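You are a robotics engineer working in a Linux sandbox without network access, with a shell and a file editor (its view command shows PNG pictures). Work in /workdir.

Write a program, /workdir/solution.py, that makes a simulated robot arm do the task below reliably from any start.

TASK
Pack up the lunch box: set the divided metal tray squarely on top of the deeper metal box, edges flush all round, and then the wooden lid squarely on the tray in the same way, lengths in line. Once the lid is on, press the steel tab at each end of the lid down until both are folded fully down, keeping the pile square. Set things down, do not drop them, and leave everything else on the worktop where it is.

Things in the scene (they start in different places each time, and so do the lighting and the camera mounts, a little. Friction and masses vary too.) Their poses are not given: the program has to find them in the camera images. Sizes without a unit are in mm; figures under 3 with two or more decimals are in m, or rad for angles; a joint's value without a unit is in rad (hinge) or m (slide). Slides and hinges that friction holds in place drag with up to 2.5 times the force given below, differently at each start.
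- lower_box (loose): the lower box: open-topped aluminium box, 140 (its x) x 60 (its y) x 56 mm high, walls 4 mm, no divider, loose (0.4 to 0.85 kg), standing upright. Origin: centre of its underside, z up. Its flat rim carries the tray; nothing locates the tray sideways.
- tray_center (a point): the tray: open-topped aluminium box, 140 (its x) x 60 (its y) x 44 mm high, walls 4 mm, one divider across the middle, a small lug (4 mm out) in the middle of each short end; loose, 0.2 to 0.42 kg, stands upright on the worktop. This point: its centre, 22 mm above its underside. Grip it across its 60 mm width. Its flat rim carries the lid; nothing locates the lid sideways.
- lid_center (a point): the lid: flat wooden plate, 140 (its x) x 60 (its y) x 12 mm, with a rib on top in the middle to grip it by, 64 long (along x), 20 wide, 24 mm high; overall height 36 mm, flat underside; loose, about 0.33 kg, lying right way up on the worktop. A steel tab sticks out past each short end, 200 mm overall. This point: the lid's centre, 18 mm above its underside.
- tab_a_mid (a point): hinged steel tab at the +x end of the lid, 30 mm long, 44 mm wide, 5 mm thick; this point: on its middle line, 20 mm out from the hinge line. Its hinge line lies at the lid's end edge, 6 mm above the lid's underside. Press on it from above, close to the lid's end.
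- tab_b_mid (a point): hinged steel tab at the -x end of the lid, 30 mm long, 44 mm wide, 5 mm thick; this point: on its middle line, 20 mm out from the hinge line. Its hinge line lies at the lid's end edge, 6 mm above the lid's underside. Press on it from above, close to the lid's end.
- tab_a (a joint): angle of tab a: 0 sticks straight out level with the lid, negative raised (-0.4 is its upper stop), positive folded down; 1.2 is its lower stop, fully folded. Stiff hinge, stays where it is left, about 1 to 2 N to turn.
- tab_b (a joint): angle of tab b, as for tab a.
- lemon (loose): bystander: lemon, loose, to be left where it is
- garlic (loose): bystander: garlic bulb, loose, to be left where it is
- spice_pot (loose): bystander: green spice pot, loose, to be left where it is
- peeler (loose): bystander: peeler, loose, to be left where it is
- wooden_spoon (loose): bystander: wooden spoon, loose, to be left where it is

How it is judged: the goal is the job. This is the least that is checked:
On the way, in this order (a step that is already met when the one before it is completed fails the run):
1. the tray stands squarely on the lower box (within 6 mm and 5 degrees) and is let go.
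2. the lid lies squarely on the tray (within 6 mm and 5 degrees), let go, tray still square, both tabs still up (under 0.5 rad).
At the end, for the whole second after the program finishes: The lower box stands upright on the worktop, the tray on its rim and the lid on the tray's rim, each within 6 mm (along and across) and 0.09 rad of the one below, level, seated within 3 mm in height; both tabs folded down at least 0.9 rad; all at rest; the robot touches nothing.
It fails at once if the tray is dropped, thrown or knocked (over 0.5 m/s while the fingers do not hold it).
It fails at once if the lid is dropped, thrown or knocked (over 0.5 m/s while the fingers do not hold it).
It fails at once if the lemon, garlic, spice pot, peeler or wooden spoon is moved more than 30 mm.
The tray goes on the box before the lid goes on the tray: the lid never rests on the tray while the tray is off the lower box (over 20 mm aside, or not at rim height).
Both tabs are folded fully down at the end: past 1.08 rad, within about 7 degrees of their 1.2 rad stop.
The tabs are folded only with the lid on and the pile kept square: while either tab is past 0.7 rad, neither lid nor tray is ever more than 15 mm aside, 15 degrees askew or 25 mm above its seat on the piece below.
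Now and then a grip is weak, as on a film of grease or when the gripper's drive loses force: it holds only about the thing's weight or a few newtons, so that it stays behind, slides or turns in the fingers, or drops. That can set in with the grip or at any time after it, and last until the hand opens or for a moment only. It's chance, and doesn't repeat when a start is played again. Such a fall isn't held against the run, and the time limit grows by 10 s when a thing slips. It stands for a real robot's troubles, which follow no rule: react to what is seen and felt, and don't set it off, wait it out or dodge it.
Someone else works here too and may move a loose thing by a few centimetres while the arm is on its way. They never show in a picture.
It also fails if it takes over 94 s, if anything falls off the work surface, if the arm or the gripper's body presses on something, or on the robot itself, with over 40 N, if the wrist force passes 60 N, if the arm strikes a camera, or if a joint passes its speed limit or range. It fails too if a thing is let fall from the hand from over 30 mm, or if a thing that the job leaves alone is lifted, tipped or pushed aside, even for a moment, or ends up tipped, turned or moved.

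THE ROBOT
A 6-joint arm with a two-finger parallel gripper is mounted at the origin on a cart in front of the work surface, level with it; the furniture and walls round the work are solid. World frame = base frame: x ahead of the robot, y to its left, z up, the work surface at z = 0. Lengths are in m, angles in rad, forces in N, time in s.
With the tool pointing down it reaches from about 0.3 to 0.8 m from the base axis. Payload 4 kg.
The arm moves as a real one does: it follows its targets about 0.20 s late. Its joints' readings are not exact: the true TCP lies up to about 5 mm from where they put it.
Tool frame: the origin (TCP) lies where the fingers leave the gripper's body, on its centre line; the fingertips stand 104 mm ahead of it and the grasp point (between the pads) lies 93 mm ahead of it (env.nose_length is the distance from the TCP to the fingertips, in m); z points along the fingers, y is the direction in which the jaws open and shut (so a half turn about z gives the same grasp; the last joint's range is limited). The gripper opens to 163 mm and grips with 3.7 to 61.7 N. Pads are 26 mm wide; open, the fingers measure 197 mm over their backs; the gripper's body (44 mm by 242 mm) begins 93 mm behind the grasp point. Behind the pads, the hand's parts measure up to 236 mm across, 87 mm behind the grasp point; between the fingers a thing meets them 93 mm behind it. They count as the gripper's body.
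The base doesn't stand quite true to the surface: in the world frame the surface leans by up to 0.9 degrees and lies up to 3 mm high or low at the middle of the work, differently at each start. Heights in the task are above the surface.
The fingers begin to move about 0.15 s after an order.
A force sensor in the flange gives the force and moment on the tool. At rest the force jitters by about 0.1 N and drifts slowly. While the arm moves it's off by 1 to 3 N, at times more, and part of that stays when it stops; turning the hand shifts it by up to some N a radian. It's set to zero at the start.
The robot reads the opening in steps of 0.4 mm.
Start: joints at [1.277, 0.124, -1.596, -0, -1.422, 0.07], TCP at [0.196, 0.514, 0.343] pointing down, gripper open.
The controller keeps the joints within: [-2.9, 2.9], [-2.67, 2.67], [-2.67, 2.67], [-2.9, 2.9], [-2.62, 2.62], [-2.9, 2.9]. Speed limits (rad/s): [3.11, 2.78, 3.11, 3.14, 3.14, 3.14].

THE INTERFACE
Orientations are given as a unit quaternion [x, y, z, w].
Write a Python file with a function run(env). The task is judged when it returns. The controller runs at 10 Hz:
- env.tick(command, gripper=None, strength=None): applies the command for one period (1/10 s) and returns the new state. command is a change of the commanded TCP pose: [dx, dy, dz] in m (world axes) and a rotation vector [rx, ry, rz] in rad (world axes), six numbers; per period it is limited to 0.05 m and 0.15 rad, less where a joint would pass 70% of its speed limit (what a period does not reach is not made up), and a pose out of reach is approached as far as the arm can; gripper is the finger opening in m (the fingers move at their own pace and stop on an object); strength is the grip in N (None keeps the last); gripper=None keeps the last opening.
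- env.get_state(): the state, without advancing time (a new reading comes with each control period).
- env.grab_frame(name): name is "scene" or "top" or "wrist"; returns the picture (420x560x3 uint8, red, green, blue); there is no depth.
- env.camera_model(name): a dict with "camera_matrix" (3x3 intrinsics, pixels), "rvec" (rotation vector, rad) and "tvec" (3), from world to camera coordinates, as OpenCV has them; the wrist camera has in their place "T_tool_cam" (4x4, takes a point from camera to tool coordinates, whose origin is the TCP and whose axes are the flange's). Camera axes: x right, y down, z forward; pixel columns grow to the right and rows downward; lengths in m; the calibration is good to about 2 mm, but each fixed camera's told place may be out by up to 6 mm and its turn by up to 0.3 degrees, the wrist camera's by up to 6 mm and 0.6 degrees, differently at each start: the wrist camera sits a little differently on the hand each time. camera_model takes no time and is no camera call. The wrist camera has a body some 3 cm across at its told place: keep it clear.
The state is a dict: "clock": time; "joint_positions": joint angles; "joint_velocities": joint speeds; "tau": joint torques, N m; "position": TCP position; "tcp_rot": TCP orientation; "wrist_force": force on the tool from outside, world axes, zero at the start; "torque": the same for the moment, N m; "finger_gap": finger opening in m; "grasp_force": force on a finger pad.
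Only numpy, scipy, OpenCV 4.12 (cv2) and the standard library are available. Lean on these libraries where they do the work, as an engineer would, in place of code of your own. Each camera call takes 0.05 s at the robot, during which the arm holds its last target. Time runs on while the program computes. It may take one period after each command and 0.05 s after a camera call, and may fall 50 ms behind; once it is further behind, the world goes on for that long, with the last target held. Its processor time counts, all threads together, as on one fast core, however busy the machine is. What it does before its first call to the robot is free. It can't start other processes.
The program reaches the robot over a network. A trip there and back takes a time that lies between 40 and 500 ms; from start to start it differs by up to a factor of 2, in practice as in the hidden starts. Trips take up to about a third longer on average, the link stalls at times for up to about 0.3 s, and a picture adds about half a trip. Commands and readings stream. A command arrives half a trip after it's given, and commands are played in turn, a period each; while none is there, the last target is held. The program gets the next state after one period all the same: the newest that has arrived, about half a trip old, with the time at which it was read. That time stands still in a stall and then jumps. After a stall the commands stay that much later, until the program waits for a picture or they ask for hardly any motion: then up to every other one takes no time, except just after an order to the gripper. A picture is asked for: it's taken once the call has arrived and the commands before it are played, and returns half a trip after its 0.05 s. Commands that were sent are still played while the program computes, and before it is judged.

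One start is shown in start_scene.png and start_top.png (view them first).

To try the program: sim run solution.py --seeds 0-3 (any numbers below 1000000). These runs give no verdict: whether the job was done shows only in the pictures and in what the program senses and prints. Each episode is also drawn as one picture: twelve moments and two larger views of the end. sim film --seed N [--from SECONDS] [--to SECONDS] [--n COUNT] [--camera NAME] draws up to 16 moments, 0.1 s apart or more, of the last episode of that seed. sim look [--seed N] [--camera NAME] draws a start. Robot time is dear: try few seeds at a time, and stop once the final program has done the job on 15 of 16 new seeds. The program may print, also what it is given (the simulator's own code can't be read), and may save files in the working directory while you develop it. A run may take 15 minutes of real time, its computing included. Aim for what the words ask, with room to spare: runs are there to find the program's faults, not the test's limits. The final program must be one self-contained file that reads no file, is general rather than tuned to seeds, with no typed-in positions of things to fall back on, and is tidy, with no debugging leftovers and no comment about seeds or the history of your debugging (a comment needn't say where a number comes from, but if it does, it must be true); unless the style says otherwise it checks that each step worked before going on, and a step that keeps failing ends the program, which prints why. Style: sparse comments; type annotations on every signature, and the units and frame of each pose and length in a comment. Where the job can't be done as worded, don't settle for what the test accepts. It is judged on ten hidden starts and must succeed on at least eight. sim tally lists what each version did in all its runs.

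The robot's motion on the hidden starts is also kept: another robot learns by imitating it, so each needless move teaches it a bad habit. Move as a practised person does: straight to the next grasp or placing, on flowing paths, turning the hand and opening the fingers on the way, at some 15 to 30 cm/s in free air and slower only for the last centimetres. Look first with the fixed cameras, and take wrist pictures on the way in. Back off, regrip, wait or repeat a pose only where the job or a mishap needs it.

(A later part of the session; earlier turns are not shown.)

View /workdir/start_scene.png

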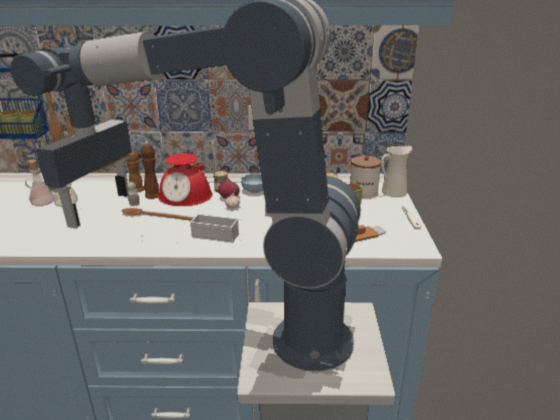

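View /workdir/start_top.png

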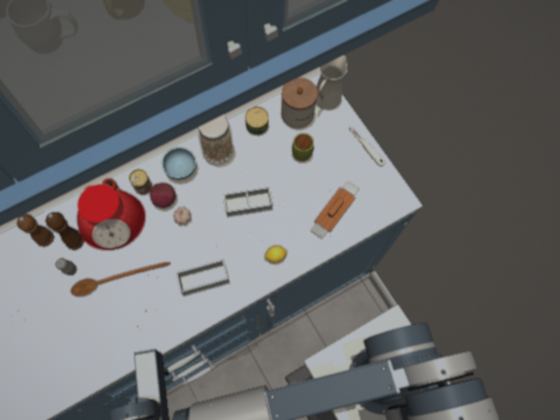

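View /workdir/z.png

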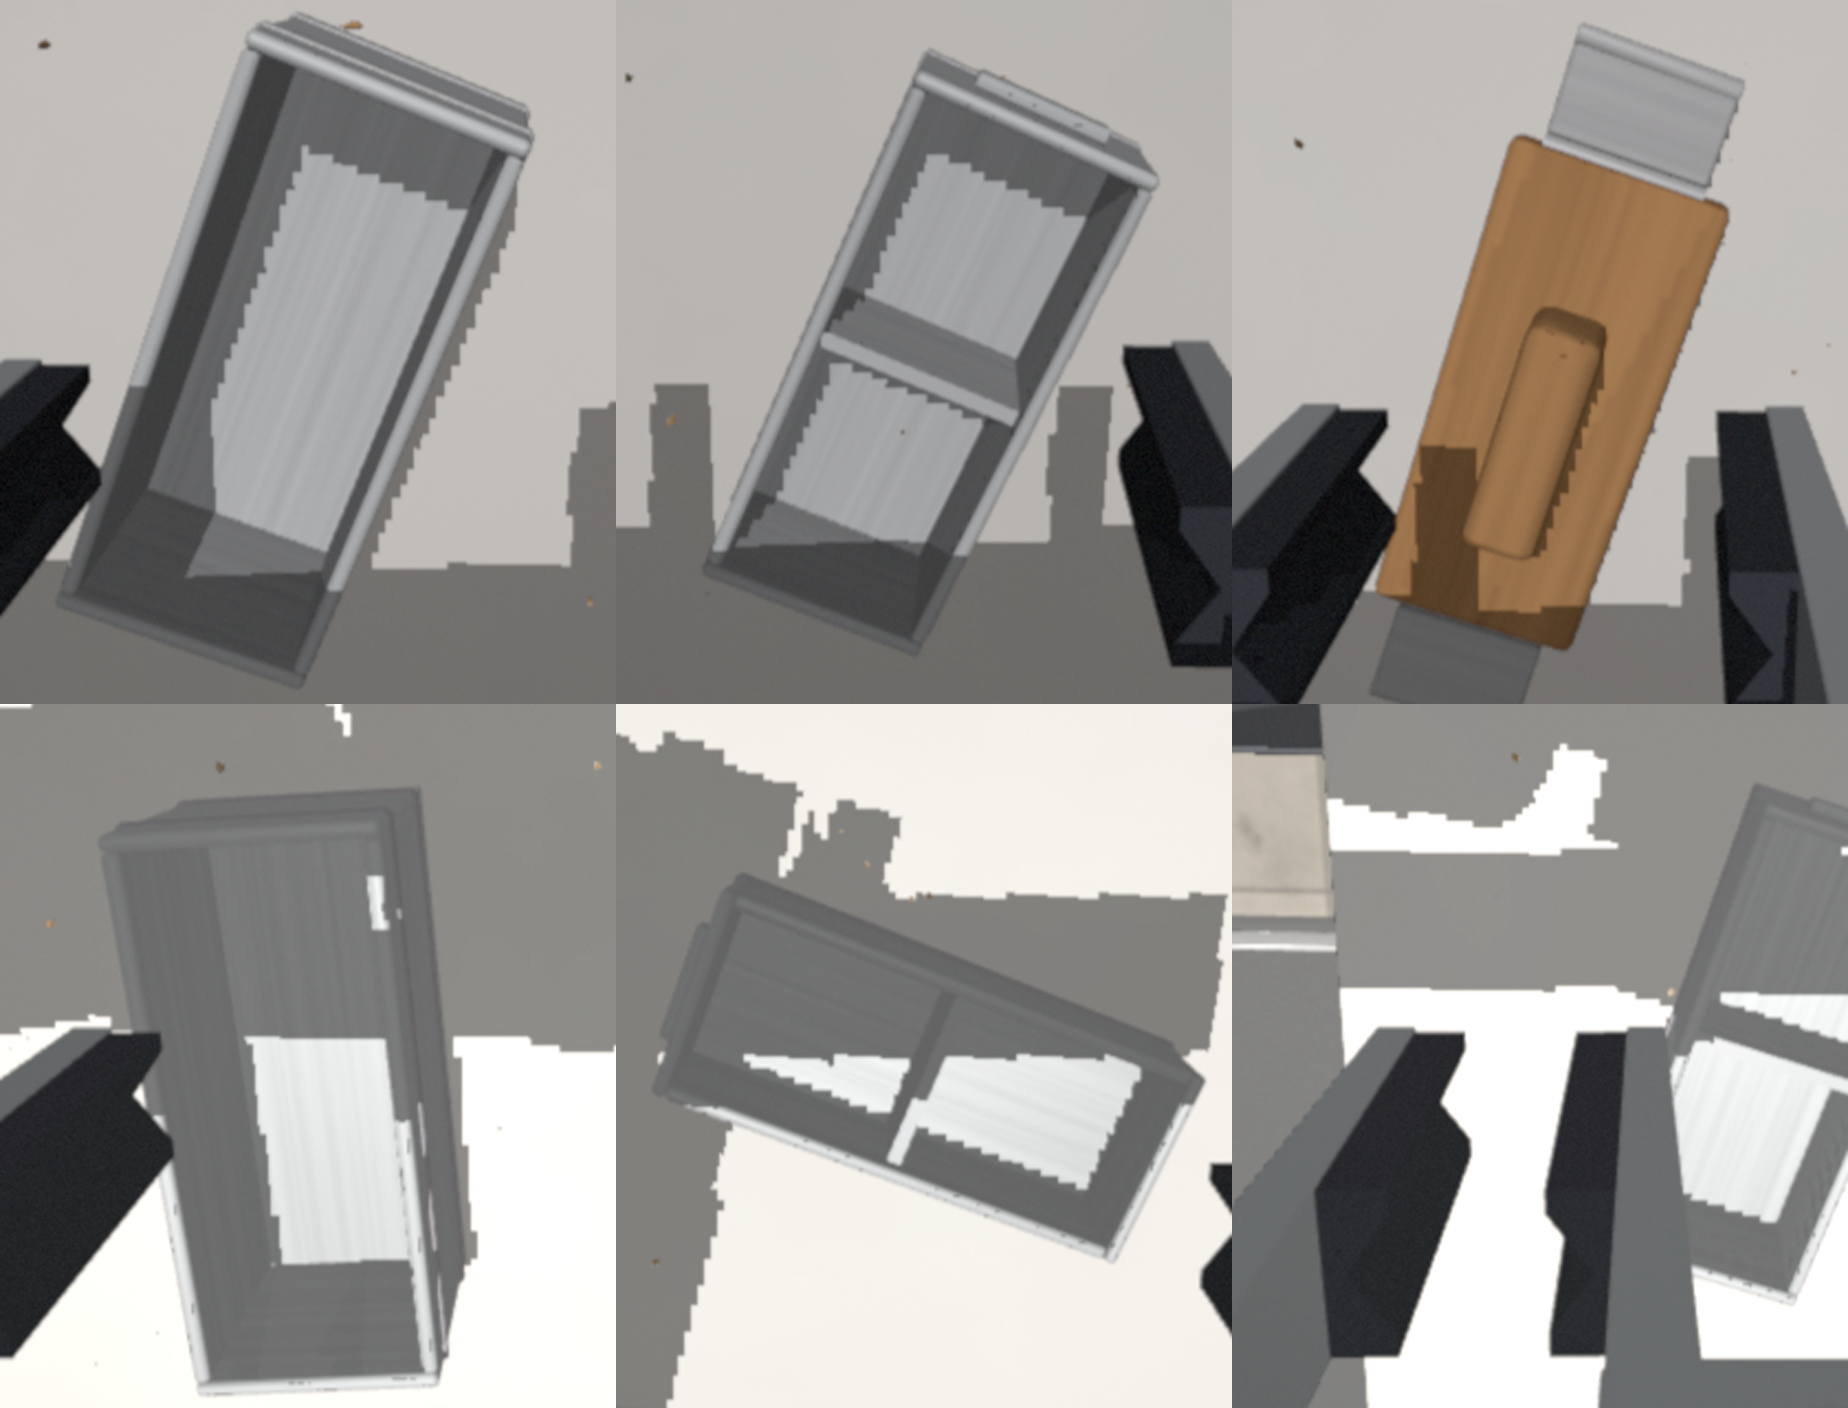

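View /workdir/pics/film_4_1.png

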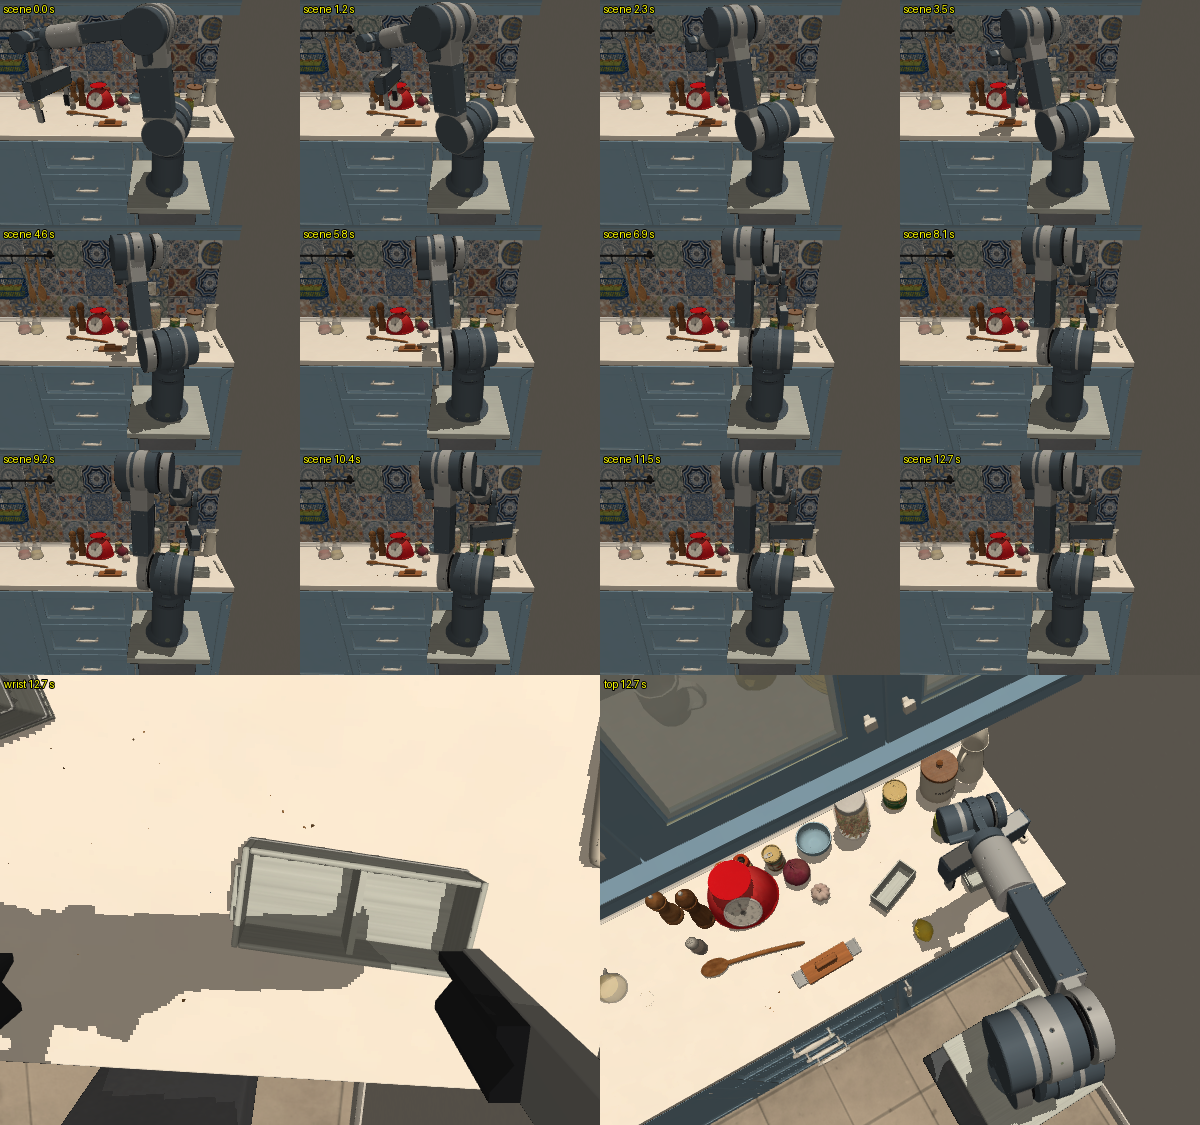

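```bash
cd /workdir; cat > vis.py <<'E'
"""Pack the lunch box: tray on the box, lid on the tray, then fold both tabs down.

Lengths are in m, angles in rad, forces in N, times in s. A Pose is a 4x4 matrix taking points from a
thing's own frame to the world frame, unless its comment names another. A piece's own frame has its
origin at the centre of its underside, x along its length and z up.
"""
from dataclasses import dataclass
from typing import Any, Callable, Iterator, Optional, Sequence

import cv2
import numpy as np
from scipy.spatial.transform import Rotation

cv2.setNumThreads(1)

Array = np.ndarray
Pose = np.ndarray

HALF_LENGTH, HALF_WIDTH = 0.070, 0.030  # m, piece frame, the same for all three
BEAD = 0.002  # m, radius of the metal pieces' rounded rim
TIP = 0.1041  # m, tool z of the fingertips
PAD_HALF_WIDTH, FINGER_THICKNESS = 0.013, 0.017  # m, along tool x and tool y
DOWN = np.diag([1.0, -1.0, -1.0, 1.0])  # tool frame in the frame of a piece that it points down at


@dataclass(frozen=True)
class Piece:
    name: str
    height: float  # m, piece z of the rim, or of the top of the lid's plate
    wooden: bool = False
    divided: bool = False
    grip_width: float = 0.060  # m, along piece y
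    grip_top: float = 0.0  # m, piece z of the top of the gripped part


BOX = Piece("box", 0.056)
TRAY = Piece("tray", 0.044, divided=True, grip_top=0.044)
LID = Piece("lid", 0.012, wooden=True, grip_width=0.020, grip_top=0.036)


# ---------------------------------------------------------------- geometry

def pose_of(x: float = 0.0, y: float = 0.0, z: float = 0.0, yaw: float = 0.0, pitch: float = 0.0) -> Pose:
    """Shift (m) and turn (rad) in the parent frame."""
    pose = np.eye(4)
    pose[:3, :3] = Rotation.from_euler("yz", [pitch, yaw]).as_matrix()
    pose[:3, 3] = x, y, z
    return pose


def yaw_of(pose: Pose) -> float:
    return float(np.arctan2(pose[1, 0], pose[0, 0]))


def apply(pose: Pose, points: Array) -> Array:
    return points @ pose[:3, :3].T + pose[:3, 3]


def cuboid(xs: Sequence[float], ys: Sequence[float], zs: Sequence[float]) -> Array:
    return np.array([[x, y, z] for x in xs for y in ys for z in zs])


def inv(pose: Pose) -> Pose:
    return np.linalg.inv(pose)


# ---------------------------------------------------------------- vision

@dataclass
class Edges:
    """Points on a model's visible edges, in its own frame."""
    points: Array  # m
    normals: Array  # unit vectors across the edge
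    signed: bool  # whether the picture's channel must rise along the normal


@dataclass
class Fit:
    pose: Pose
    score: float  # 0 to 1, how much of the model's outline shows in the picture


def sample_edges(lines: list[tuple[Array, Array, Array]], signed: bool, step: float = 0.004) -> Edges:
    """Each line is its two ends (m, model frame) and a normal; step in m."""
    points = [np.linspace(a, b, max(2, int(np.linalg.norm(b - a) / step))) for a, b, _ in lines]
    normals = [np.tile(n, (len(p), 1)) for p, (_, _, n) in zip(points, lines)]
    return Edges(np.vstack(points), np.vstack(normals), signed)


def piece_edges(piece: Piece, eye: Array) -> Edges:
    """The edges of a piece that show from eye (m, piece frame)."""
    ex, ey, ez = np.eye(3)
    lines = []
    for out, along, reach, half in [(s * ex, ey, HALF_LENGTH, HALF_WIDTH - 0.005) for s in (1, -1)] + \
                                   [(s * ey, ex, HALF_WIDTH, HALF_LENGTH - 0.005) for s in (1, -1)]:
        def add(middle: Array) -> None:
            lines.append((middle - half * along, middle + half * along, -out))

        beyond = eye @ out - reach
        if piece.wooden:
            add(out * reach + ez * (0.0 if beyond > 0 and reach == HALF_WIDTH else piece.height))
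            continue
        rim = out * (reach - BEAD) + ez * (piece.height - BEAD)
        side = np.cross(along, eye - rim)
        side *= BEAD / np.linalg.norm(side)
        add(rim + side)
        add(rim - side)
        if beyond > 0.01:
            add(out * reach)
        elif beyond < -0.02:
            add(out * (reach - 2 * BEAD) + ez * 2 * BEAD)
    if piece.divided:
        for x in (-BEAD, BEAD):
            lines.append((np.array([x, -0.024, piece.height - 0.001]), np.array([x, 0.024, piece.height - 0.001]), ex))
    edges = sample_edges(lines, piece.wooden)
    if piece.wooden:
        return edges
    p = edges.points
    exit_ = p + (eye - p) * ((piece.height - p[:, 2]) / (eye[2] - p[:, 2]))[:, None]
    on_floor = np.isclose(p[:, 2], 2 * BEAD)
    hidden = (np.abs(exit_[:, :2]) > [HALF_LENGTH - 2 * BEAD, HALF_WIDTH - 2 * BEAD]).any(axis=1)
    if piece.divided:
        hidden |= exit_[:, 0] * p[:, 0] < 0
    keep = ~(on_floor & hidden)
    return Edges(p[keep], edges.normals[keep], False)


def finger_edges(gap: float) -> Edges:
    """Outline of the fingertips at an opening of gap (m), in the tool frame."""
    w, g = PAD_HALF_WIDTH, gap / 2
    ex, ey, _ = np.eye(3)
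    lines = []
    for s in (1, -1):
        lines.append((np.array([w, s * (g + 0.001), TIP]), np.array([w, s * (g + 0.008), TIP]), ex))
        lines.append((np.array([w - 0.001, s * g, TIP]), np.array([w - 0.005, s * g, TIP]), -s * ey))
        lines.append((np.array([-w + 0.001, s * g, TIP]), np.array([-w + 0.005, s * g, TIP]), -s * ey))
        lines.append((np.array([-w, s * g, TIP - 0.002]), np.array([-w, s * g, TIP - 0.020]), -s * ey))
    return sample_edges(lines, True, 0.001)


def edge_field(channel: Array, floor: float) -> Array:
    """Gradient scaled to about 1 on every edge well above floor (per pixel), in sun or in shade."""
    gx = cv2.Sobel(channel, cv2.CV_32F, 1, 0, scale=1 / 8)
    gy = cv2.Sobel(channel, cv2.CV_32F, 0, 1, scale=1 / 8)
    peak = cv2.dilate(cv2.magnitude(gx, gy), np.ones((5, 5), np.uint8)) + floor
    return cv2.merge([gx / peak, gy / peak])


class View:
    """One picture and the pose of the camera that took it."""

    def __init__(self, picture: Array, intrinsics: Array, camera: Pose) -> None:
        self.intrinsics, self.camera = intrinsics, camera
        red, green, blue = cv2.split(cv2.GaussianBlur(picture.astype(np.float32), (0, 0), 0.8))
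        total = red + green + blue + 15
        self.channels = {False: np.log(total), True: np.clip((red - blue) / total, 0.12, 0.30) * 4}
        self.floors = {False: 0.012, True: 0.04}
        self.fields = {k: edge_field(c, self.floors[k]) for k, c in self.channels.items()}
        self.clear = np.ones(total.shape, np.uint8)

    def project(self, points: Array) -> Array:
        """World points (m) to pixels."""
        q = apply(inv(self.camera), points) @ self.intrinsics.T
        return q[..., :2] / q[..., 2:]

    def hide(self, corners: Array) -> None:
        """Ignore what lies behind the convex body with these corners (m, world)."""
        cv2.fillConvexPoly(self.clear, cv2.convexHull(self.project(corners).astype(np.int32)), 0)

    def scan(self, piece: Piece, centre: Array, span: float, yaws: Array, cell: float, count: int) -> list[Pose]:
        """Best matches of a level piece's top outline within span (m) of centre (m, world), on a grid of cell (m)."""
        inset = 0.0 if piece.wooden else BEAD
        a, b = round((HALF_LENGTH - inset) / cell), round((HALF_WIDTH - inset) / cell)
        n = round(span / cell)
        nx, ny = n + a + 2, n + b + 2
        to_pixels = self.intrinsics @ inv(self.camera)[:3]
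        grid = np.array([[cell, 0, -nx * cell], [0, cell, -ny * cell], [0, 0, piece.height - inset], [0, 0, 1]])
        found = []
        for yaw in yaws:
            frame = pose_of(*centre, yaw)
            warp, size = to_pixels @ frame @ grid, (2 * nx + 1, 2 * ny + 1)
            flat = cv2.warpPerspective(self.channels[piece.wooden], warp, size, borderMode=cv2.BORDER_REPLICATE,
                                       flags=cv2.WARP_INVERSE_MAP | cv2.INTER_LINEAR)
            clear = cv2.warpPerspective(self.clear, warp, size, flags=cv2.WARP_INVERSE_MAP | cv2.INTER_NEAREST)
            gx, gy = (g * clear for g in cv2.split(edge_field(flat, 2 * self.floors[piece.wooden])))
            if not piece.wooden:
                gx, gy = np.abs(gx) - np.abs(gy), np.abs(gy) - np.abs(gx)
            ends, sides = cv2.blur(gx, (1, 2 * b - 1)), cv2.blur(gy, (2 * a - 1, 1))
            sign, slack = (-1 if piece.wooden else 1), np.ones((3, 3), np.uint8)

            def at(lines: Array, dx: int, dy: int) -> Array:
                return cv2.dilate(lines, slack)[ny + dy - n:ny + dy + n + 1, nx + dx - n:nx + dx + n + 1]

            score = at(ends, -a, 0) + at(sign * ends, a, 0) + 1.5 * (at(sides, 0, -b) + at(sign * sides, 0, b))
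            score = cv2.blur(score, (3, 3))
            for _ in range(count):
                _, best, _, (i, j) = cv2.minMaxLoc(score)
                found.append((best, frame @ pose_of((i - n) * cell, (j - n) * cell)))
                cv2.circle(score, (i, j), 4, -9.0, -1)
        poses: list[Pose] = []
        for _, pose in sorted(found, key=lambda f: -f[0]):
            if all(np.linalg.norm(pose[:2, 3] - p[:2, 3]) > 4 * cell or abs(np.sin(yaw_of(pose) - yaw_of(p))) > 0.15
                   for p in poses):
                poses.append(pose)
                if len(poses) == count:
                    break
        return poses

    def refine(self, edges: Edges, wooden: bool, pose: Pose, spread: Sequence[float], rounds: int = 9) -> Fit:
        """Cross-entropy search for the pose that lays the edges best on the picture's.

        spread is the uncertainty along model x, y and the line of sight (m), and in yaw and pitch (rad).
        """
        pixels = self.project(apply(pose, edges.points))
        seen = self.sample(self.clear, pixels[None], cv2.INTER_NEAREST)[0] > 0
        if seen.mean() < 0.3:
            return Fit(pose, 0.0)
        points, normals, pixels = edges.points[seen], edges.normals[seen], pixels[seen]
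        along = self.project(apply(pose, points + 0.001 * edges.tangents[seen])) - pixels
        across = along[:, ::-1] * [1, -1] / np.linalg.norm(along, axis=1, keepdims=True)
        across *= np.sign(((self.project(apply(pose, points + 0.001 * normals)) - pixels) * across).sum(1))[:, None]
        pivot = points.mean(axis=0)
        sight = apply(inv(pose), self.camera[:3, 3]) - pivot
        axes = np.array([[1, 0, 0], [0, 1, 0], sight / np.linalg.norm(sight)])
        to_pixels = self.intrinsics @ (inv(self.camera) @ pose)[:3]

        def changes(steps: Array) -> Array:
            turns = Rotation.from_rotvec(np.c_[np.zeros(len(steps)), steps[:, 4], steps[:, 3]]).as_matrix()
            out = np.tile(np.eye(4), (len(steps), 1, 1))
            out[:, :3, :3], out[:, :3, 3] = turns, pivot - turns @ pivot + steps[:, :3] @ axes
            return out

        homogeneous = np.c_[points, np.ones(len(points))].T.astype(np.float32)
        across = across.astype(np.float32)

        def scores(steps: Array) -> Array:
            q = (to_pixels @ changes(steps)).astype(np.float32) @ homogeneous
            g = cv2.remap(self.fields[wooden], q[:, 0] / q[:, 2], q[:, 1] / q[:, 2], cv2.INTER_LINEAR)
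            match = g[..., 0] * across[:, 0] + g[..., 1] * across[:, 1]
            return (match * np.abs(match) if edges.signed else match * match).mean(axis=1)

        random = np.random.default_rng(0)
        elite = random.normal(size=(900, 5)) * spread
        for k in range(rounds):
            steps = elite
            if k:
                jitter = random.normal(size=(200, 5)) * spread * 0.5 * 0.62 ** k
                steps = np.vstack([elite, elite[random.integers(len(elite), size=200)] + jitter])
            value = scores(steps)
            elite = steps[np.argsort(-value)[:max(3, 20 - 3 * k)]]
        return Fit(pose @ changes(elite[:1])[0], float(value.max()))

    @staticmethod
    def sample(image: Array, pixels: Array, mode: int) -> Array:
        return cv2.remap(image, pixels.astype(np.float32), None, mode)

    def fit(self, piece: Piece, pose: Pose, spread: Sequence[float]) -> Fit:
        return self.refine(piece_edges(piece, apply(inv(pose), self.camera[:3, 3])), piece.wooden, pose, spread)
E
python3 - <<'E'
s=open('/workdir/vis.py').read()
s=s.replace("    normals: Array  # unit","    tangents: Array\n    normals: Array  # unit")
s=s.replace("    return Edges(np.vstack(points), np.vstack(normals), signed)","    tangents = [np.tile((b - a) / np.linalg.norm(b - a), (len(p), 1)) for p, (a, b, _) in zip(points, lines)]\n    return Edges(np.vstack(points), np.vstack(tangents), np.vstack(normals), signed)")
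s=s.replace("Edges(p[keep], edges.normals","Edges(p[keep], edges.tangents[keep], edges.normals")
open('/workdir/vis.py','w').write(s)
E
cat > t1.py <<'E'
from vis import *
import pickle,glob,time
def cam(m):
    T=np.eye(4);T[:3,:3]=cv2.Rodrigues(m['rvec'])[0];T[:3,3]=m['tvec'];return inv(T)
def draw(im,v,e,pose,S,col):
    for p in v.project(apply(pose,e.points)): cv2.circle(im,tuple(((p+.5)*S-.5).round().astype(int)),1,col,-1)
D=[pickle.load(open(f,'rb')) for f in sorted(glob.glob('data/a_*'))]
items=[(d[1][0][1],d[0]['top']) for d in D]+[(cv2.imread(f)[...,::-1],D[0][0]['top']) for f in ['pics/look_4.png','pics/look_5.png','pics/look_6.png','start_top.png','p_top.png']]
out=[]
for im,m in items:
    t=time.process_time()
    v=View(im,m['camera_matrix'],cam(m)); o=cv2.resize(im[...,::-1],None,fx=2,fy=2)
    for pc,col in ((BOX,(0,0,255)),(TRAY,(0,255,0)),(LID,(255,0,0))):
        c=v.scan(pc,np.array([.55,.05,0]),.4,np.arange(0,np.pi,np.pi/36),.003,8)
        t1=time.process_time()-t
        F=[v.fit(pc,p,[.004,.004,0,.04,0]) for p in c]
        print(pc.name,round(t1,2),[(round(f.score,2),*(f.pose[:2,3]*1000).round().astype(int).tolist()) for f in F])
        f=max(F,key=lambda f:f.score); draw(o,v,piece_edges(pc,apply(inv(f.pose),v.camera[:3,3])),f.pose,2,col)
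    print(time.process_time()-t); out.append(o[280:640,280:820])
out.append(out[0]*0)
cv2.imwrite('z.png',np.vstack([np.hstack(out[k:k+3]) for k in (0,3,6)]))
E
OMP_NUM_THREADS=1 python3 t1.py
```

View /workdir/z.png

```text
box 0.17 [(0.37, 570, 50), (0.46, 585, 51), (0.4, 461, 280), (0.34, 496, -198), (0.36, 509, -203), (0.46, 585, 51), (0.31, 461, 312), (0.32, 321, 548)]
tray 0.46 [(0.51, 588, 50), (0.35, 574, 49), (0.36, 465, 279), (0.36, 500, -202), (0.45, 514, -207), (0.51, 588, 50), (0.48, 588, 53), (0.28, 323, 550)]
lid 0.73 [(0.28, 480, 275), (0.28, 480, 283), (0.28, 480, 275), (0.27, 480, 275), (0.28, 480, 275), (0.2, 480, 291), (0.17, 474, 275), (0.19, 469, 266)]
0.7641413720000001
box 0.11 [(0.33, 479, 293), (0.45, 491, 288), (0.38, 477, -156), (0.43, 481, 263), (0.43, 481, 262), (0.35, 622, 76), (0.35, 609, 81), (0.35, 614, 58)]
tray 0.3 [(0.46, 493, 289), (0.35, 480, -160), (0.46, 493, 289), (0.46, 483, 263), (0.46, 483, 263), (0.44, 626, 73), (0.43, 619, 56), (0.35, 613, 79)]
lid 0.49 [(0.29, 496, -174), (0.28, 496, -174), (0.28, 484, -170), (0.28, 486, -163), (0.28, 484, -170), (0.18, 493, -165), (0.2, 482, -178), (0.2, 500, -159)]
0.5292239250000002
box 0.11 [(0.56, 594, 66), (0.55, 494, -193), (0.55, 594, 66), (0.37, 484, 335), (0.48, 586, 86), (0.55, 494, -193), (0.36, 480, -176), (0.54, 593, 68)]
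tray 0.3 [(0.5, 597, 63), (0.54, 496, -195), (0.5, 597, 63), (0.43, 588, 84), (0.34, 486, 335), (0.54, 496, -195), (0.46, 592, 74), (0.37, 483, -179)]
lid 0.49 [(0.31, 491, 338), (0.3, 491, 332), (0.31, 491, 338), (0.3, 491, 332), (0.31, 491, 338), (0.21, 492, 322), (0.2, 496, 337), (0.29, 501, 338)]
0.5297980400000002
box 0.11 [(0.37, 478, 310), (0.5, 492, 307), (0.34, 487, -158), (0.35, 577, 68), (0.36, 591, 65), (0.5, 492, 307), (0.5, 492, 307), (0.36, 590, 65)]
tray 0.3 [(0.5, 494, 306), (0.5, 493, 306), (0.31, 490, -162), (0.44, 595, 63), (0.44, 595, 63), (0.35, 481, 308), (0.5, 493, 306), (0.44, 595, 63)]
lid 0.5 [(0.29, 495, -175), (0.29, 495, -168), (0.29, 495, -174), (0.28, 495, -168), (0.26, 495, -175), (0.21, 495, -160), (0.2, 495, -183), (0.29, 506, -175)]
0.5312934060000001
box 0.11 [(0.47, 460, -141), (0.38, 447, -138), (0.4, 554, 64), (0.37, 505, 318), (0.37, 505, 318), (0.46, 461, -141), (0.37, 449, -127), (0.32, 310, 553)]
tray 0.3 [(0.53, 463, -143), (0.52, 463, -143), (0.37, 558, 62), (0.45, 506, 318), (0.52, 463, -142), (0.45, 506, 318), (0.35, 452, -130), (0.29, 312, 555)]
lid 0.51 [(0.29, 564, 54), (0.28, 566, 63), (0.29, 566, 63), (0.29, 564, 54), (0.29, 564, 54), (0.22, 563, 55), (0.21, 580, 66), (0.2, 562, 46)]
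0.5505910149999997
box 0.11 [(0.53, 504, -195), (0.38, 488, -191), (0.32, 639, 74), (0.43, 516, 295), (0.53, 504, -194), (0.53, 504, -195), (0.33, 503, 297), (0.53, 504, -195)]
tray 0.31 [(0.55, 507, -197), (0.4, 492, -194), (0.55, 507, -197), (0.28, 643, 71), (0.46, 519, 294), (0.46, 519, 294), (0.55, 507, -197), (0.32, 506, 296)]
lid 0.52 [(0.23, 653, 62), (0.22, 651, 71), (0.23, 653, 62), (0.15, 919, 450), (0.22, 651, 71), (0.18, 664, 64), (0.23, 653, 62), (0.16, 649, 78)]
0.5575211109999998
box 0.11 [(0.41, 484, -127), (0.52, 477, 308), (0.38, 463, 311), (0.36, 614, 97), (0.37, 614, 97), (0.53, 477, 309), (0.51, 477, 311), (0.51, 477, 308)]
tray 0.3 [(0.51, 478, 308), (0.39, 488, -130), (0.35, 466, 310), (0.34, 617, 91), (0.44, 633, 92), (0.52, 479, 308), (0.5, 478, 308), (0.31, 479, -113)]
lid 0.49 [(0.3, 502, -140), (0.29, 502, -140), (0.29, 491, -138), (0.3, 502, -140), (0.2, 498, -143), (0.29, 491, -138), (0.2, 485, -128), (0.3, 502, -140)]
0.5288482979999998
box 0.11 [(0.42, 466, -159), (0.52, 481, -168), (0.39, 618, 70), (0.41, 484, 276), (0.33, 604, 68), (0.33, 307, 543), (0.35, 616, 81), (0.39, 618, 70)]
tray 0.32 [(0.39, 469, -162), (0.55, 484, -169), (0.49, 622, 69), (0.37, 488, 275), (0.34, 608, 67), (0.3, 309, 545), (0.46, 621, 72), (0.55, 484, -170)]
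lid 0.53 [(0.32, 495, 280), (0.32, 495, 279), (0.32, 495, 279), (0.31, 502, 268), (0.32, 505, 275), (0.3, 495, 280), (0.32, 495, 279), (0.24, 497, 284)]
0.5667776559999993
```

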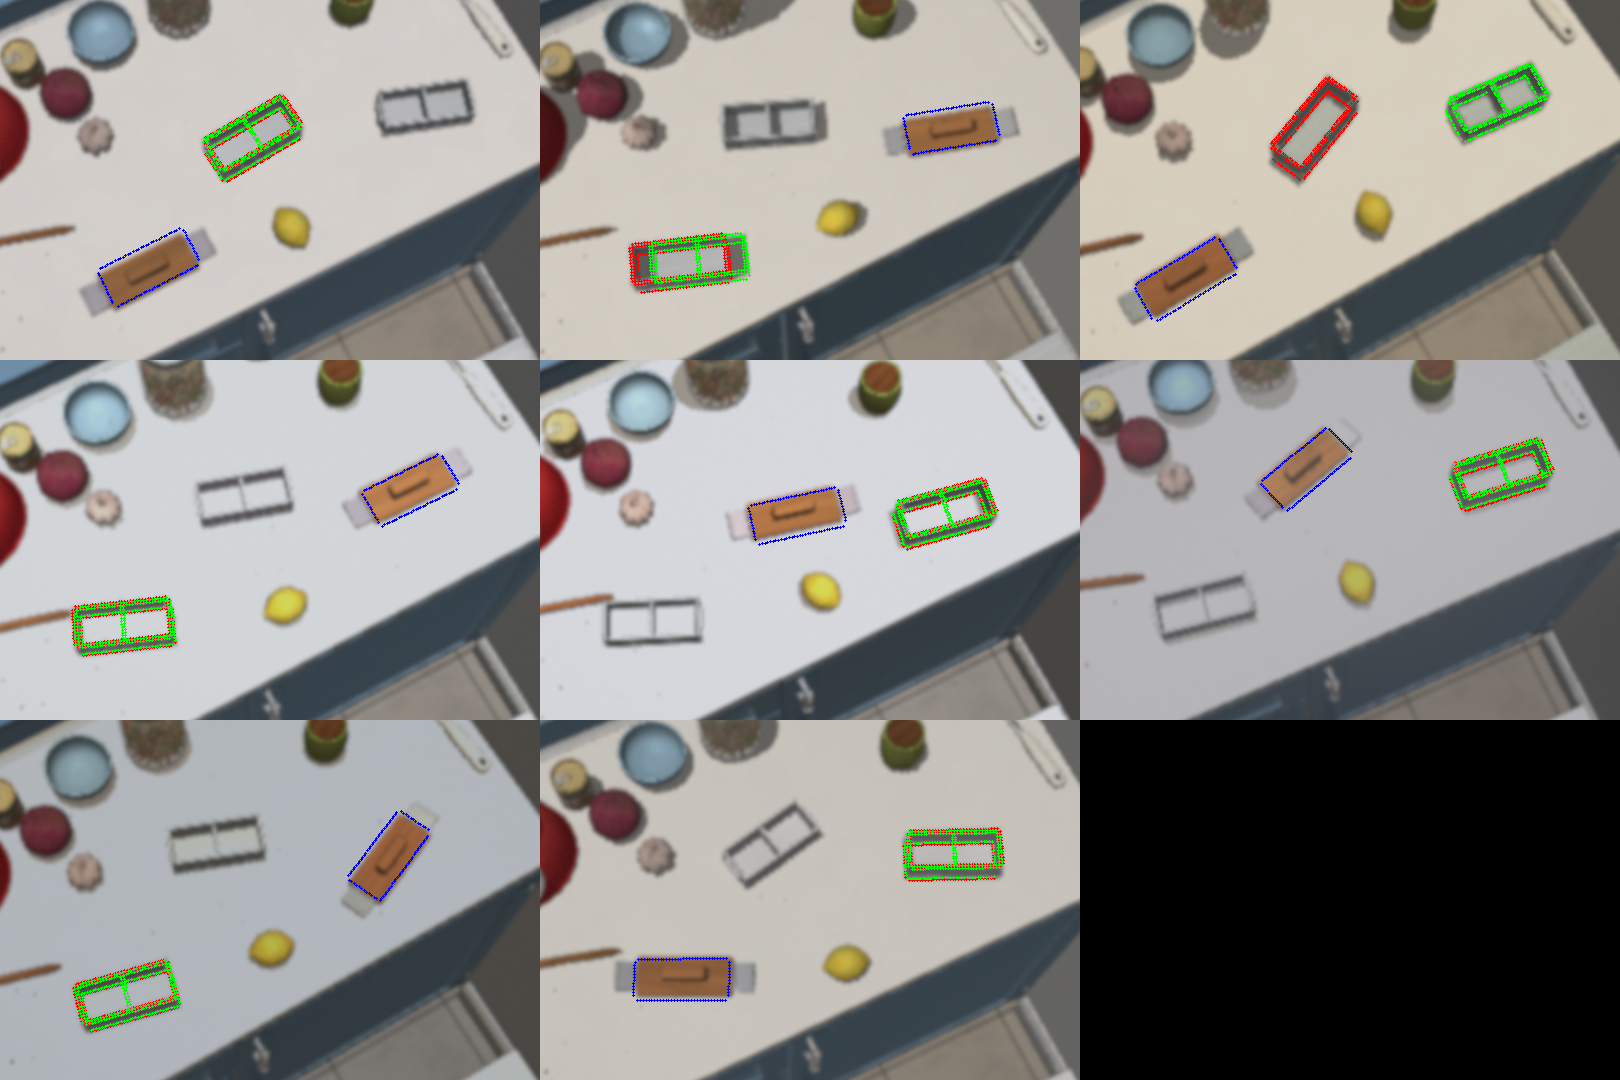

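```bash
cd /workdir; cat > t2.py <<'E'
from vis import *
import pickle,glob,time
def draw(im,v,e,pose,S,col):
    for p in v.project(apply(pose,e.points)): cv2.circle(im,tuple(((p+.5)*S-.5).round().astype(int)),1,col,-1)
def tool(s):
    T=np.eye(4);T[:3,:3]=Rotation.from_quat(s['tcp_rot']).as_matrix();T[:3,3]=s['position'];return T
D=[pickle.load(open(f,'rb')) for f in sorted(glob.glob('data/a_*'))]
who=[(LID,BOX,TRAY),(BOX,TRAY,LID),(LID,BOX,TRAY)]
sl=[(.49,.29,0),(.61,.06,0),(.5,-.18,0)]
out=[]
np.set_printoptions(precision=1,suppress=True)
for d,w in zip(D,who):
  m=d[0]['wrist']; C=m['T_tool_cam']
  for k,j in ((2,0),(3,0),(4,1),(6,2),(7,2),(8,2)):
    _,im,_,s=d[1][k]; g=s['finger_gap']; T=tool(s)
    v=View(im,m['camera_matrix'],m['T_tool_cam']); o=cv2.resize(im[...,::-1],None,fx=2,fy=2)
    e=finger_edges(g); f=v.refine(e,False,np.eye(4),[.004,.004,.004,.008,0],12)
    draw(o,v,e,f.pose,2,(0,255,255)); print('  fing',round(g,3),round(f.score,2),(apply(f.pose,np.array([0,0,TIP]))-[0,0,TIP])*1000,round(np.degrees(yaw_of(f.pose)),2))
    if k==2: C=inv(f.pose)@C
    t=time.process_time()
    v=View(im,m['camera_matrix'],T@C); pc=w[j]
    for sg in(1,-1): v.hide(apply(T,cuboid((-.015,.015),(sg*(g/2-.001),sg*(g/2+.019)),(0,TIP+.001))))
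    c=v.scan(pc,np.array(sl[j]),.06,np.radians(np.arange(55,126,3)),.0015,3);t1=time.process_time()-t
    F=[v.fit(pc,p,[.002,.002,.005,.02,0]) for p in c]
    print(pc.name,round(t1,2),round(time.process_time()-t,2),*[(round(f.score,2),str(f.pose[:3,3]*1000),round(float(np.degrees(yaw_of(f.pose))),1)) for f in F])
    f=max(F,key=lambda f:f.score); draw(o,v,piece_edges(pc,apply(inv(f.pose),v.camera[:3,3])),f.pose,2,(0,0,255))
    out.append(o[100:,100:900])
for i in range(3): cv2.imwrite(f'm{i}.png',np.vstack([np.hstack(out[6*i+k:6*i+k+3]) for k in (0,3)]))
E
OMP_NUM_THREADS=1 python3 t2.py
```

View /workdir/m0.png

```text
  fing 0.1 0.61 [ 0.7  1.3 -5.6] 0.05
lid 0.03 0.04 (0.41, '[476.3 278.6 -10.6]', 90.1) (0.32, '[476.1 279.6   7.9]', 89.9) (0.33, '[475.4 283.4  -0.5]', 89.9)
  fing 0.1 0.62 [ 0.6  1.3 -5.5] -0.14
lid 0.03 0.04 (0.41, '[474.9 279.3  -8.4]', 89.9) (0.44, '[474.1 282.1 -15.8]', 90.0) (0.44, '[474.1 270.5 -15.7]', 90.0)
  fing 0.1 0.61 [ 0.7  1.4 -5.6] 0.13
box 0.03 0.06 (0.49, '[586.1  50.8  -1.6]', 93.2) (0.3, '[588.9  54.3  -3.2]', 93.5) (0.41, '[585.6  54.5  -2.4]', 93.2)
  fing 0.06 0.59 [ 1.   1.5 -7.4] 0.36
tray 0.03 0.06 (0.47, '[ 499.2 -186.7   -3.8]', 71.5) (0.46, '[ 499.2 -186.7   -3.9]', 71.5) (0.41, '[ 501.5 -179.8   -3.2]', 71.5)
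  fing 0.02 0.49 [-4.4 -0.5  1.7] 0.82
tray 0.03 0.06 (0.42, '[ 499.  -187.4   -4.1]', 71.4) (0.43, '[ 499.2 -187.7   -5.1]', 71.6) (0.37, '[ 501.4 -182.3   -6.2]', 71.7)
  fing 0.163 0.55 [ 0.8  1.1 -5.6] -0.14
tray 0.03 0.06 (0.41, '[ 498.5 -184.2   -4.2]', 71.8) (0.41, '[ 498.5 -184.2   -4.1]', 71.8) (0.27, '[ 502.6 -171.7   -4.1]', 71.8)
  fing 0.1 0.61 [-3.7  2.3 -1.7] 0.44
box 0.03 0.06 (0.6, '[487.8 282.7   0.6]', 68.3) (0.49, '[491.1 280.8  -1.2]', 68.0) (0.53, '[489.2 286.4   0.4]', 68.3)
  fing 0.1 0.58 [-3.8  2.3 -2.4] 0.48
box 0.03 0.06 (0.59, '[487.8 284.1   1.9]', 68.4) (0.41, '[491.4 282.6   1.7]', 68.3) (0.52, '[489.3 287.8   1.8]', 68.3)
  fing 0.1 0.61 [-3.7  2.3 -1.7] 0.34
tray 0.03 0.06 (0.53, '[640.3  62.7   4. ]', 66.2) (0.52, '[639.6  60.6   2.4]', 66.2) (0.53, '[640.3  62.7   4. ]', 66.3)
  fing 0.06 0.57 [-5.7  2.4 -3.1] 0.48
lid 0.03 0.04 (0.55, '[ 485.1 -177.   -12.9]', 71.1) (0.55, '[ 485.1 -177.   -12.9]', 71.1) (0.45, '[ 483.  -183.2  -13.1]', 71.1)
  fing 0.02 0.46 [15.8  1.4 -4.8] -0.19
lid 0.03 0.04 (0.43, '[ 484.4 -175.7   -4.8]', 71.0) (0.55, '[ 487.  -177.5  -14.7]', 70.8) (0.46, '[ 491.9 -164.4  -16.8]', 70.9)
  fing 0.163 0.6 [-3.8  2.5 -1.8] 0.51
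lid 0.03 0.04 (0.42, '[ 483.9 -174.5   -9.7]', 71.3) (0.33, '[ 486.7 -173.3   -3.9]', 71.4) (0.33, '[ 485.7 -175.7   -4.5]', 71.4)
  fing 0.1 0.62 [-2.1 -2.9 -4. ] -0.06
lid 0.03 0.04 (0.54, '[502.  319.1 -13.8]', 91.1) (0.54, '[502.  319.3 -13.5]', 91.1) (0.43, '[501.8 329.8 -13.7]', 91.1)
  fing 0.1 0.62 [-2.2 -2.9 -4.1] 0.03
lid 0.03 0.04 (0.55, '[502.2 320.1  -9.4]', 91.1) (0.46, '[502.2 316.1  -9.7]', 91.1) (0.45, '[502.  325.3  -9.9]', 91.1)
  fing 0.1 0.61 [-2.1 -3.  -4. ] -0.11
box 0.03 0.06 (0.5, '[602.6  50.   -0.4]', 112.4) (0.45, '[601.   53.6  -1. ]', 112.3) (0.49, '[602.6  50.3  -0.1]', 112.5)
  fing 0.06 0.66 [-2.  -2.8 -9.6] -0.08
tray 0.03 0.06 (0.28, '[ 505.2 -145.1  -11.1]', 85.4) (0.54, '[ 501.7 -212.9    2. ]', 84.4) (0.43, '[ 500.6 -204.2   -8.7]', 84.4)
  fing 0.02 0.48 [-7.8 -5.2  4.3] 0.17
tray 0.03 0.06 (0.48, '[ 501.4 -213.7    1.2]', 84.4) (0.33, '[ 503.8 -192.3    0. ]', 84.5) (0.43, '[ 502.4 -207.1   -0.2]', 84.5)
  fing 0.163 0.48 [-2.6 -2.2 -4.9] 0.39
tray 0.03 0.06 (0.53, '[ 500.4 -211.2    1. ]', 84.5) (0.47, '[ 500.5 -208.     0.1]', 84.5) (0.4, '[ 501.5 -198.2    0.3]', 84.5)
```

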